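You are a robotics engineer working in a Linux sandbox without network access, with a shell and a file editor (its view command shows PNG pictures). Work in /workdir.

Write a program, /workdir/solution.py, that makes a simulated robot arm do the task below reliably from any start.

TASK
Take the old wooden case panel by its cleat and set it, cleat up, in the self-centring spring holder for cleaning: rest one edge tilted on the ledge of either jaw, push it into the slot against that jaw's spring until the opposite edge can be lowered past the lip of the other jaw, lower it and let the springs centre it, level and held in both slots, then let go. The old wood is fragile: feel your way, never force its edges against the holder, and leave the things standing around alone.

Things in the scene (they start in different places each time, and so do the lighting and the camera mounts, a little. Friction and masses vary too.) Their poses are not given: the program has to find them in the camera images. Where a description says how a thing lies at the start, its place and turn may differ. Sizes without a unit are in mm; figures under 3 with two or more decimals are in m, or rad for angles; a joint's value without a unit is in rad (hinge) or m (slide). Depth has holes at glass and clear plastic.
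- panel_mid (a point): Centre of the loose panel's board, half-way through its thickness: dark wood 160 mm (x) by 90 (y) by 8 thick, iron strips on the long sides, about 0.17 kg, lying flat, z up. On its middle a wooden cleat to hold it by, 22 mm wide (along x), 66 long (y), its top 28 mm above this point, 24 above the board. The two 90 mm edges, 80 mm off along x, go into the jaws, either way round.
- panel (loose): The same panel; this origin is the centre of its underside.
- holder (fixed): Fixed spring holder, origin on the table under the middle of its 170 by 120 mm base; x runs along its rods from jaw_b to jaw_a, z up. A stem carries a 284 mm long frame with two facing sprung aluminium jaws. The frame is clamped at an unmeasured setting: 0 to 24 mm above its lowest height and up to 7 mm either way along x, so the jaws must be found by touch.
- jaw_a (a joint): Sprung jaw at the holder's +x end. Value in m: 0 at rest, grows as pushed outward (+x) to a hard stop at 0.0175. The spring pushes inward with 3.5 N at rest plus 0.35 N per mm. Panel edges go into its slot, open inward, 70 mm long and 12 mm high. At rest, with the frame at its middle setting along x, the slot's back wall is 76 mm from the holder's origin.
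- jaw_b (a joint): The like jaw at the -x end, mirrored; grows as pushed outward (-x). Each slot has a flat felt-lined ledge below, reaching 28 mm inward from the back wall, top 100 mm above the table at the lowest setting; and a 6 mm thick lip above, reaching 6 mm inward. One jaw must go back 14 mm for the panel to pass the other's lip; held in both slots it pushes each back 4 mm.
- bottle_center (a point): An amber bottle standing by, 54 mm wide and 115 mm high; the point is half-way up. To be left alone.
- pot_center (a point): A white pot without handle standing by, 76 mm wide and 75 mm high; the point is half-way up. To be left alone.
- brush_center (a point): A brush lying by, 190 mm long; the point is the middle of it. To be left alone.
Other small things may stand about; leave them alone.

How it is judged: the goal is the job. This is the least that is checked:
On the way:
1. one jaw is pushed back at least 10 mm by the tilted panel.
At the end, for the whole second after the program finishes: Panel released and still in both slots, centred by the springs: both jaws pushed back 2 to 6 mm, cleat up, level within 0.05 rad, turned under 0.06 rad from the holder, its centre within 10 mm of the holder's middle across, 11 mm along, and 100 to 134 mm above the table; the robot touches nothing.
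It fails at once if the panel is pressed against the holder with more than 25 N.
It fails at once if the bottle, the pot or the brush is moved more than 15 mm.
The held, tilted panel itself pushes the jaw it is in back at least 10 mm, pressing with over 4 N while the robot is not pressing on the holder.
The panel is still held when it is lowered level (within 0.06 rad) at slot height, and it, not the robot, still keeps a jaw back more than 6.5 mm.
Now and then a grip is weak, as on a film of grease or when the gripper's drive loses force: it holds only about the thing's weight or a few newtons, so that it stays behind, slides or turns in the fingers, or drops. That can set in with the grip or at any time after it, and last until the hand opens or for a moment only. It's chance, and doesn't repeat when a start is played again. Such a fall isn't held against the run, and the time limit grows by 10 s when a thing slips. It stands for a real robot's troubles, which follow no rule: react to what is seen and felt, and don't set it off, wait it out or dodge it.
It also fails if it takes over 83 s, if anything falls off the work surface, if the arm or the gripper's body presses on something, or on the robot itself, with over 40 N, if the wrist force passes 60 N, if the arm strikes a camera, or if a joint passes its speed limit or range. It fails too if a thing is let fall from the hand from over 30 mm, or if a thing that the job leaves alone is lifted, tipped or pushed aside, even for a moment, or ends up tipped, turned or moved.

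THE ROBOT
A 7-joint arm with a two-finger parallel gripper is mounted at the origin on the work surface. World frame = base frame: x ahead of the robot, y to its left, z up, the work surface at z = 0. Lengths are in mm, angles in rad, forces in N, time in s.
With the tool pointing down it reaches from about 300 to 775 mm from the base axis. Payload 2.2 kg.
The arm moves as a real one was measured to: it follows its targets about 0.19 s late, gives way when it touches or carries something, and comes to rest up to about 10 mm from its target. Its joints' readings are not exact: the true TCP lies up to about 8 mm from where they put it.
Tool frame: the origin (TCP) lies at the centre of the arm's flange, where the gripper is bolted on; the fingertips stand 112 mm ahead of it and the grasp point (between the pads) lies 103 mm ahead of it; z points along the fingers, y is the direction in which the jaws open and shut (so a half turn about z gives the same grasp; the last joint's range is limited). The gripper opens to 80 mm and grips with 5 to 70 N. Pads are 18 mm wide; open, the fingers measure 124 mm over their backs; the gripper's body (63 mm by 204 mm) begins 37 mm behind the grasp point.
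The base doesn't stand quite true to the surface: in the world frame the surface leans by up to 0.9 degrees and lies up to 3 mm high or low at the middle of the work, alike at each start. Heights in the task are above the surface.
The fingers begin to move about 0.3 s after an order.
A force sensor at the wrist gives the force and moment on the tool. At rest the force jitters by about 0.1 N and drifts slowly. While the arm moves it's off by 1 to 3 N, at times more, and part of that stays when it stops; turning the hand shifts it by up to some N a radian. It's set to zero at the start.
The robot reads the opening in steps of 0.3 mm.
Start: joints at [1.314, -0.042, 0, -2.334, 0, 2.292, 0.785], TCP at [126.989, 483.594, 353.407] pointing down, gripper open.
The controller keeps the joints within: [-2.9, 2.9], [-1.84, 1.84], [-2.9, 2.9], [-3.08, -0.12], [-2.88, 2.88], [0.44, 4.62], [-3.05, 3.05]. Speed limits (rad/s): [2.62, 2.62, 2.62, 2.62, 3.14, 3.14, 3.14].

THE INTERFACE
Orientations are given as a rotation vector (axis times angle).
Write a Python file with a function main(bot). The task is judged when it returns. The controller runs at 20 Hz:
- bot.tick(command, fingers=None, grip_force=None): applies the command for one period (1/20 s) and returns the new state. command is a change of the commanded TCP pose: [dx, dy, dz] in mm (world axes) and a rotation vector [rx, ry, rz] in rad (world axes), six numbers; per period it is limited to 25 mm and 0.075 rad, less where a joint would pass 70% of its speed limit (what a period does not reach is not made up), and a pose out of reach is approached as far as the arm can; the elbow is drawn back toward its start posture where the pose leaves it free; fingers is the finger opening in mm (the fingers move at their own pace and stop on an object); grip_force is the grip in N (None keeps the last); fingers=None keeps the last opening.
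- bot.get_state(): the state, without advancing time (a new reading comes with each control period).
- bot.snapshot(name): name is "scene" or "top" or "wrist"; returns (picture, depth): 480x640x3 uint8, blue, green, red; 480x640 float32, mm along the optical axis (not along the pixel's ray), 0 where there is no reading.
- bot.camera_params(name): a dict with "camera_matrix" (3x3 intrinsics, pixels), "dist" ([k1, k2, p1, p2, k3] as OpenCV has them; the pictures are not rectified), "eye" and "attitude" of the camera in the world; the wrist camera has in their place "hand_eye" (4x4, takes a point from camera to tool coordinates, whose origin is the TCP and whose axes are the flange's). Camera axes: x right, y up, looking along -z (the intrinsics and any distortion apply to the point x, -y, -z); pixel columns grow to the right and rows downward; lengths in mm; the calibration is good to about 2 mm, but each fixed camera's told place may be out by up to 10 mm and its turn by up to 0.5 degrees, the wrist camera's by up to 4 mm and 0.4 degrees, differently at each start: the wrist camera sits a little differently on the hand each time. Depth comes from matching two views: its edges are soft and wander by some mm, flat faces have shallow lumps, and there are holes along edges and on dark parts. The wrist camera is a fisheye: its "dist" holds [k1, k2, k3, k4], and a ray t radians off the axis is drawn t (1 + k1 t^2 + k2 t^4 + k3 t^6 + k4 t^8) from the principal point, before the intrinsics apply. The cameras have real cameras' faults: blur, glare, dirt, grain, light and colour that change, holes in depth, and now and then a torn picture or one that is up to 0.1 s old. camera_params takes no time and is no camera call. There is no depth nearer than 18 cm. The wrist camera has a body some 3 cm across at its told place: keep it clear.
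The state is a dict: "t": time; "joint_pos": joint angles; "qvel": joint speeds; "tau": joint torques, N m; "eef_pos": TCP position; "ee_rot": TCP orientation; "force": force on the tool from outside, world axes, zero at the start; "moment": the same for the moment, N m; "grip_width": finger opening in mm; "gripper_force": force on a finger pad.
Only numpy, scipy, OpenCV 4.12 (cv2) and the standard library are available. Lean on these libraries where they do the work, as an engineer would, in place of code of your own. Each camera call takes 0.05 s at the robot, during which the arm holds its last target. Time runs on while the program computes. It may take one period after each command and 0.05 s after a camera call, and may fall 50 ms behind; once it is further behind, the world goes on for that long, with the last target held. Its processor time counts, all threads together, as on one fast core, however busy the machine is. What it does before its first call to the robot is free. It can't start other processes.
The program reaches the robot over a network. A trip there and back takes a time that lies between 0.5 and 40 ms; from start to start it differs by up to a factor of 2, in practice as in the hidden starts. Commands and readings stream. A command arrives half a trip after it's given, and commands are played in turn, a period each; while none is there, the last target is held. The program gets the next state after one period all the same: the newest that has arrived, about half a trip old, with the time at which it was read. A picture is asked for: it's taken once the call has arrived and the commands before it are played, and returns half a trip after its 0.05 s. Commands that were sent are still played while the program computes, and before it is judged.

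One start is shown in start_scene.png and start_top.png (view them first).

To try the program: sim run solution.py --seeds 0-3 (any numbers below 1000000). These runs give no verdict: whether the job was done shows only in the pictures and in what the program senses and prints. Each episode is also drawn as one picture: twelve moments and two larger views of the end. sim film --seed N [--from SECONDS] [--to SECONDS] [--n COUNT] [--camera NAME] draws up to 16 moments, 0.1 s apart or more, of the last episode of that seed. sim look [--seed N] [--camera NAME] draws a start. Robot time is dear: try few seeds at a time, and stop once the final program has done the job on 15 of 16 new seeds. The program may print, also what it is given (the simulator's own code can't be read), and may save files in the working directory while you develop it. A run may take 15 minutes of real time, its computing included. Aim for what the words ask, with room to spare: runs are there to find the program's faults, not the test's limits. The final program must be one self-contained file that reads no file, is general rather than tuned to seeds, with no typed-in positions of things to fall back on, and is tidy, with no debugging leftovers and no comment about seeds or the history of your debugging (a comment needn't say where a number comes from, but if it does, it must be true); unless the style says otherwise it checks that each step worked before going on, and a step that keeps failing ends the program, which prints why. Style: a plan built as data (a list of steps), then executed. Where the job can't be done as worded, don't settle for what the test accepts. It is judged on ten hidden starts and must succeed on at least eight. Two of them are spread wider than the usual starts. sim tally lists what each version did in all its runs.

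View /workdir/start_scene.png

View /workdir/start_top.png

```bash
cd /workdir; ls -la; sim --help; sim run --help; sim look --help; sim film --help; nproc; python3 -V
```

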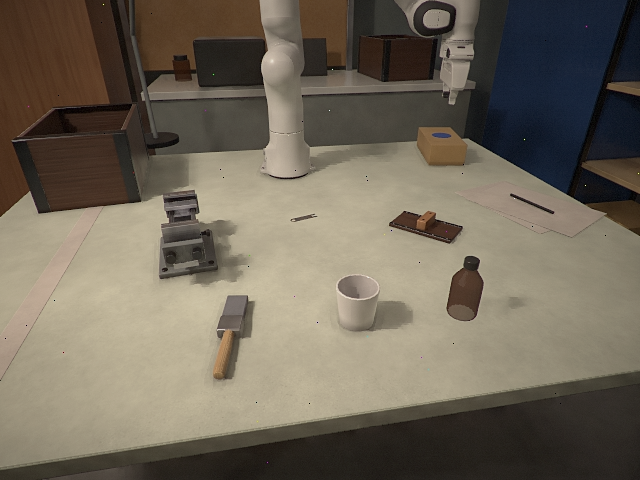

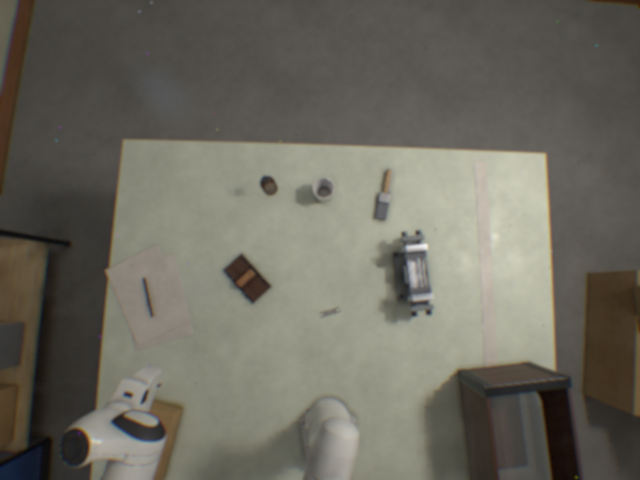

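```text
total 684
drwxr-xr-x  3 agent agent   4096 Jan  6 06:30 .
drwxr-xr-x 23 root  root    4096 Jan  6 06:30 ..
drwxr-xr-x  2 agent agent   4096 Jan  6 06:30 pics
-rw-r--r--  1 agent agent 385114 Jan  1  1970 start_scene.png
-rw-r--r--  1 agent agent 297459 Jan  1  1970 start_top.png
usage: sim [-h] {run,look,film,tally} ...

positional arguments:
  {run,look,film,tally}

options:
  -h, --help            show this help message and exit
usage: sim run [-h] [--seeds SEEDS] [--film] program

positional arguments:
  program

options:
  -h, --help     show this help message and exit
  --seeds SEEDS
  --film
usage: sim look [-h] [--seed SEED] [--camera CAMERA]

options:
  -h, --help       show this help message and exit
  --seed SEED
  --camera CAMERA
usage: sim film [-h] [--seed SEED] [--from START] [--to STOP] [--n N]
                [--camera CAMERA]

options:
  -h, --help       show this help message and exit
  --seed SEED
  --from START
  --to STOP
  --n N
  --camera CAMERA
4
Python 3.13.15
```

```bash
cd /workdir; for s in 1 2 3 4 5 6; do sim look --seed $s; done; ls pics; sim tally
```

```text
picture: /workdir/pics/look_1.png
picture: /workdir/pics/look_2.png
picture: /workdir/pics/look_3.png
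picture: /workdir/pics/look_4.png
picture: /workdir/pics/look_5.png
picture: /workdir/pics/look_6.png
look_1.png
look_2.png
look_3.png
look_4.png
look_5.png
look_6.png
no runs yet
```

```bash
cd /workdir; for s in 1 2 3 4 5 6; do cp pics/look_$s.png /tmp/s$s.png; sim look --seed $s --camera top; done; ls pics; python3 -c "
import cv2,glob
for f in sorted(glob.glob('pics/*')): print(f,cv2.imread(f).shape)"
```

View /tmp/s1.png

```text
picture: /workdir/pics/look_7.png
picture: /workdir/pics/look_8.png
picture: /workdir/pics/look_9.png
picture: /workdir/pics/look_10.png
picture: /workdir/pics/look_11.png
picture: /workdir/pics/look_12.png
look_1.png
look_10.png
look_11.png
look_12.png
look_2.png
look_3.png
look_4.png
look_5.png
look_6.png
look_7.png
look_8.png
look_9.png
pics/look_1.png (480, 640, 3)
pics/look_10.png (480, 640, 3)
pics/look_11.png (480, 640, 3)
pics/look_12.png (480, 640, 3)
pics/look_2.png (480, 640, 3)
pics/look_3.png (480, 640, 3)
pics/look_4.png (480, 640, 3)
pics/look_5.png (480, 640, 3)
pics/look_6.png (480, 640, 3)
pics/look_7.png (480, 640, 3)
pics/look_8.png (480, 640, 3)
pics/look_9.png (480, 640, 3)
```

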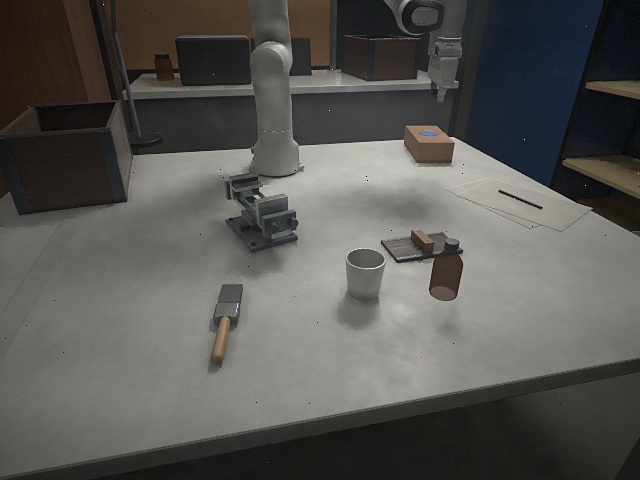

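```bash
cd /workdir; python3 -c "
import cv2,numpy as np
a=[cv2.imread(f'pics/look_{i}.png') for i in range(1,13)]
cv2.imwrite('/tmp/m1.png',np.vstack([np.hstack(a[0:3]),np.hstack(a[3:6])]))
cv2.imwrite('/tmp/m2.png',np.vstack([np.hstack(a[6:9]),np.hstack(a[9:12])]))"
```

View /tmp/m1.png

View /tmp/m2.png

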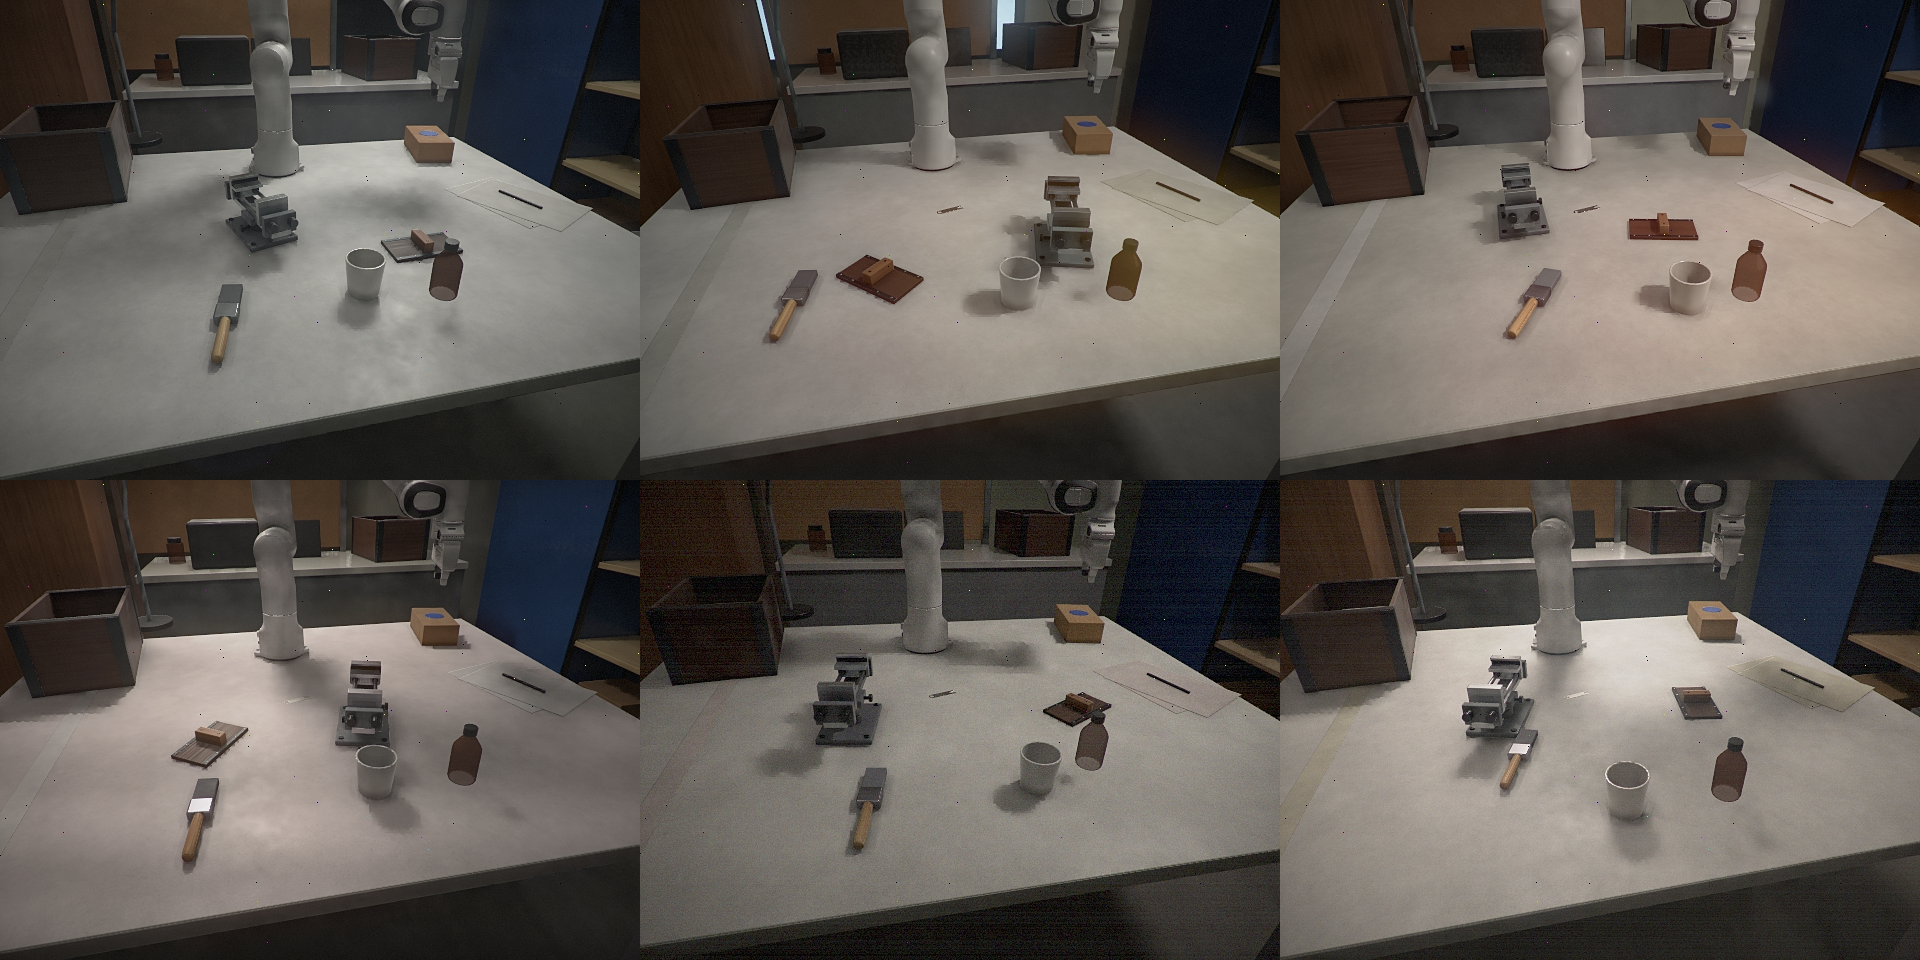

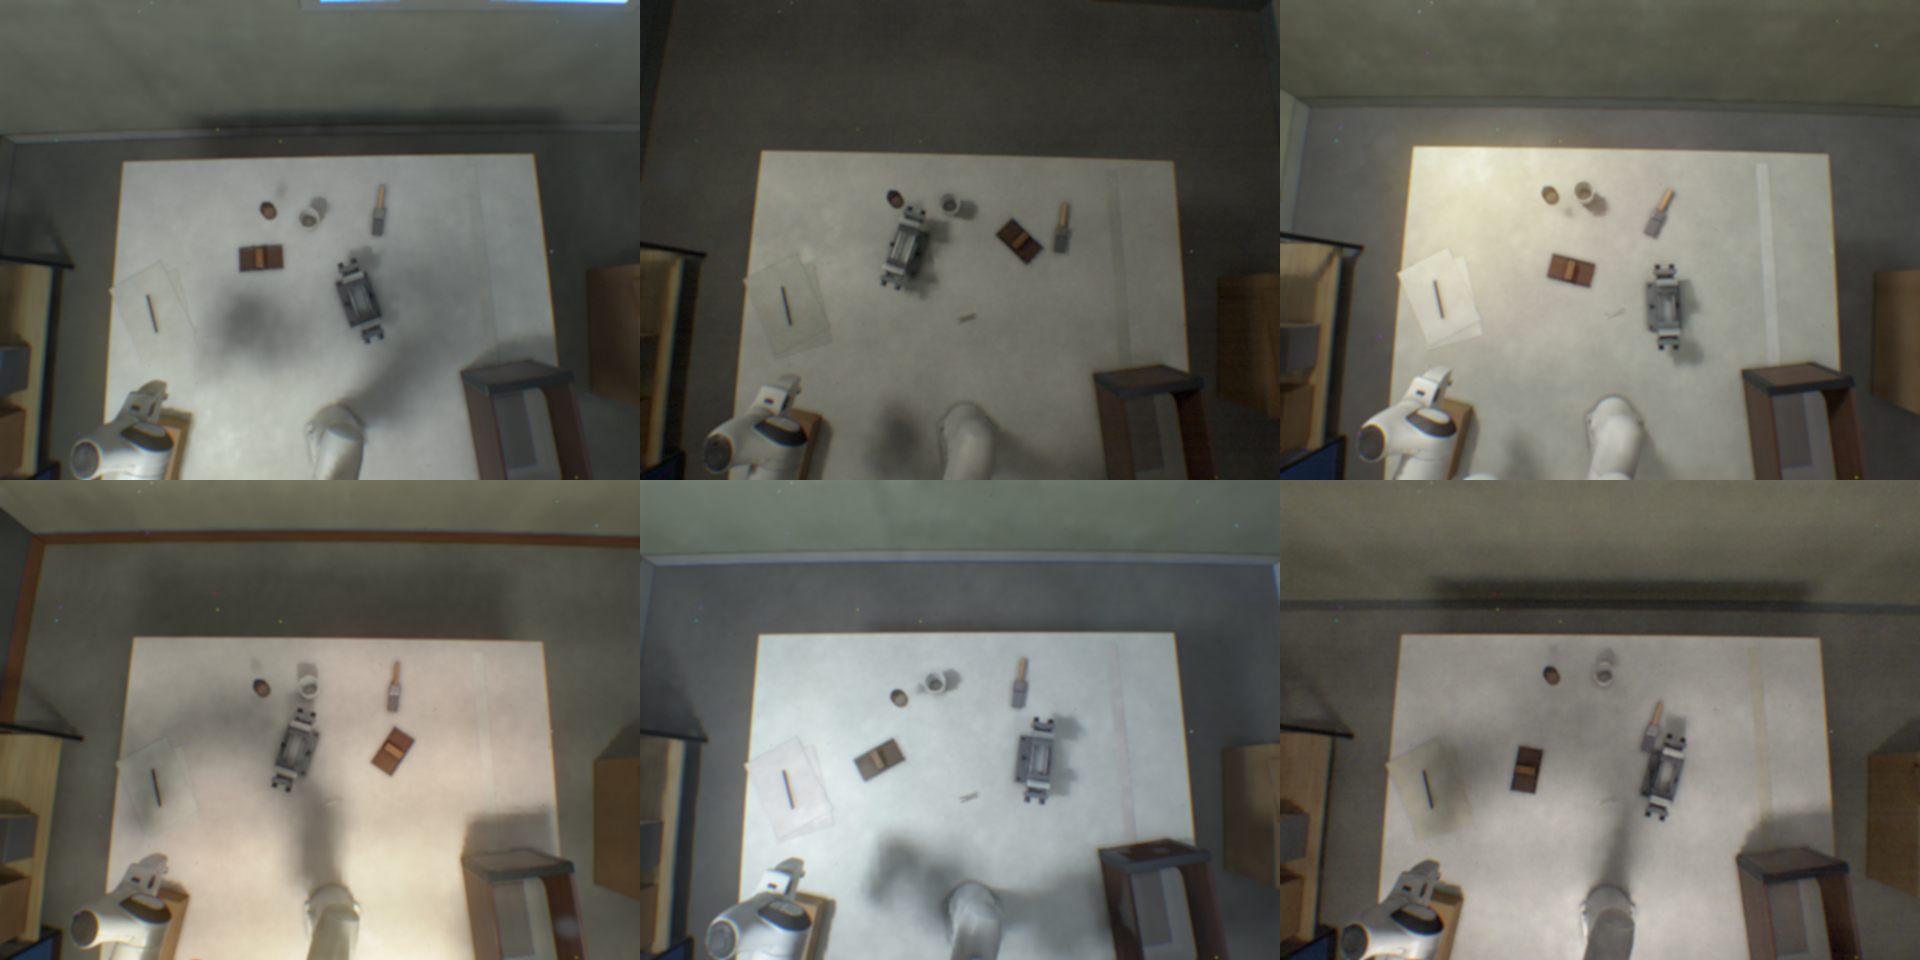

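```bash
mkdir -p /workdir/dev /workdir/data; cd /workdir; cat > dev/cap.py <<'E'
import numpy as np, pickle, time, os
from scipy.spatial.transform import Rotation as R
def main(bot):
    D={'shots':[],'log':[]}
    s=bot.get_state(); print(s)
    def shot(n):
        im,d=bot.snapshot(n); D['shots'].append(dict(name=n,im=im,d=d,cp=bot.camera_params(n),s=bot.get_state()))
    for n in ['scene','top','wrist','scene','top']:
        shot(n); print(n,bot.camera_params(n))
    cp=np.array(s['eef_pos'],float); cr=R.from_rotvec(s['ee_rot']) if len(np.ravel(s['ee_rot']))==3 else R.from_matrix(s['ee_rot'])
    def go(p,r,T):
        nonlocal cp,cr
        n=int(T*20); p0=cp.copy(); rv=(r*cr.inv()).as_rotvec(); u0=0
        for i in range(1,n+1):
            u=i/n; u=u*u*(3-2*u)
            s=bot.tick(np.r_[(p-p0)*(u-u0),rv*(u-u0)]); u0=u
            D['log'].append((s,p0+(p-p0)*u))
        cp=p;cr=r
        for i in range(25):
            s=bot.tick(np.zeros(6)); D['log'].append((s,cp))
        print(p,s['eef_pos'],s['force'],s['joint_pos'])
    dn=lambda y:R.from_euler('z',y)*R.from_euler('x',np.pi)
    for p,y in [([480,180,400],0),([480,-180,400],0),([480,-180,400],np.pi/2)]:
        go(np.array(p,float),dn(y),2.5); shot('wrist'); shot('wrist')
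    shot('scene')
    pickle.dump(D,open(f'/workdir/data/cap_{time.time():.2f}.pkl','wb'))
E
time sim run dev/cap.py --seeds 0; ls data pics
```

```text
seed 0: ran (13.38 s)
  peaks (forces smoothed over 0.04 s; joint_speed as a share of its limit): {'wrist_N': 0.64, 'joint_speed': 0.3}
  printed:
    {'t': 0.0, 'joint_pos': array([ 1.31383285e+00, -4.29658019e-02, -3.14047082e-05, -2.33373586e+00,
           -1.33618373e-06,  2.29260682e+00,  7.85441556e-01]), 'qvel': array([-2.94649633e-03, -1.39592835e-03, -2.30712752e-03, -7.26442492e-05,
            1.62159831e-03,  4.06129660e-03,  3.74634394e-04]), 'tau': array([  0.22950523, -26.67311534,   0.21981577,  20.46234489,
             0.46425775,   2.19434405,  -0.03565399]), 'eef_pos': array([127.12450835, 483.71920373, 354.24304252]), 'ee_rot': array([-2.48694430e+00, -1.91772236e+00, -2.28355150e-03]), 'force': array([0., 0., 0.]), 'moment': array([-0.00150987, -0.00097664, -0.00227108]), 'gripper_force': 0.0, 'grip_width': 80.476}
    scene {'camera_matrix': array([[413.16666667,   0.        , 319.5       ],
           [  0.        , 413.16666667, 239.5       ],
           [  0.        ,   0.        ,   1.        ]]), 'dist': array([-0.,  0.,  0.,  0.,  0.]), 'eye': array([1322.50278608, -132.32134883,  517.45379543]), 'attitude': array([0.85221021, 0.69524637, 1.26509989])}
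    top {'camera_matrix': array([[335.14285714,   0.        , 330.92857143],
           [  0.        , 335.14285714, 247.21428571],
           [  0.        ,   0.        ,   1.        ]]), 'dist': array([-0.0305,  0.    ,  0.    ,  0.    ,  0.    ]), 'eye': array([ 439.1855172 ,   -7.16978176, 1194.14809228]), 'attitude': array([ 0.11873134, -0.11871408, -1.57774591])}
    wrist {'camera_matrix': array([[419.3,   0. , 319.5],
           [  0. , 419. , 239.5],
           [  0. ,   0. ,   1. ]]), 'dist': array([-0.012,  0.   ,  0.   ,  0.   ]), 'hand_eye': array([[-5.72272786e-04,  9.42591664e-01,  3.33947044e-01,
             7.22973657e+01],
           [ 9.99999794e-01,  4.42032654e-04,  4.65991168e-04,
             2.31713136e+01],
           [ 2.91623892e-04,  3.33947241e-01, -9.42591722e-01,
             2.08366670e+01],
           [ 0.00000000e+00,  0.00000000e+00,  0.00000000e+00,
             1.00000000e+00]])}
    scene {'camera_matrix': array([[413.16666667,   0.        , 319.5       ],
           [  0.        , 413.16666667, 239.5       ],
           [  0.        ,   0.        ,   1.        ]]), 'dist': array([-0.,  0.,  0.,  0.,  0.]), 'eye': array([1322.50278608, -132.32134883,  517.45379543]), 'attitude': array([0.85221021, 0.69524637, 1.26509989])}
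    top {'camera_matrix': array([[335.14285714,   0.        , 330.92857143],
           [  0.        , 335.14285714, 247.21428571],
           [  0.        ,   0.        ,   1.        ]]), 'dist': array([-0.0305,  0.    ,  0.    ,  0.    ,  0.    ]), 'eye': array([ 439.1855172 ,   -7.16978176, 1194.14809228]), 'attitude': array([ 0.11873134, -0.11871408, -1.57774591])}
    [480. 180. 400.] [477.44461272 177.16798853 399.64359486] [ 0.27896709 -0.36652677 -0.12140029] [ 0.56912755 -0.08493656 -0.2096539  -2.25734781 -0.03706872  2.19549173
      1.14993119]
    [ 480. -180.  400.] [ 477.2613294  -177.81875366  400.10010255] [ 0.59527853 -0.41727468 -0.21367508] [-0.11282107 -0.08518507 -0.2387716  -2.25482344 -0.04567044  2.18961077
      0.46474369]
    [ 480. -180.  400.] [ 477.22977134 -177.80366126  400.3130664 ] [-0.3736927   0.0263212  -0.09033069] [-0.26323012 -0.08347681 -0.09055483 -2.25479936 -0.03067182  2.18962013
     -1.11612796]
seed 0 drawn, picture: /workdir/pics/film_1_0.png
1 run
data:
cap_1799217222.94.pkl

pics:
film_1_0.png
look_1.png
look_10.png
look_11.png
look_12.png
look_2.png
look_3.png
look_4.png
look_5.png
look_6.png
look_7.png
look_8.png
look_9.png

real	0m42.847s
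user	0m0.042s
sys	0m0.015s
```

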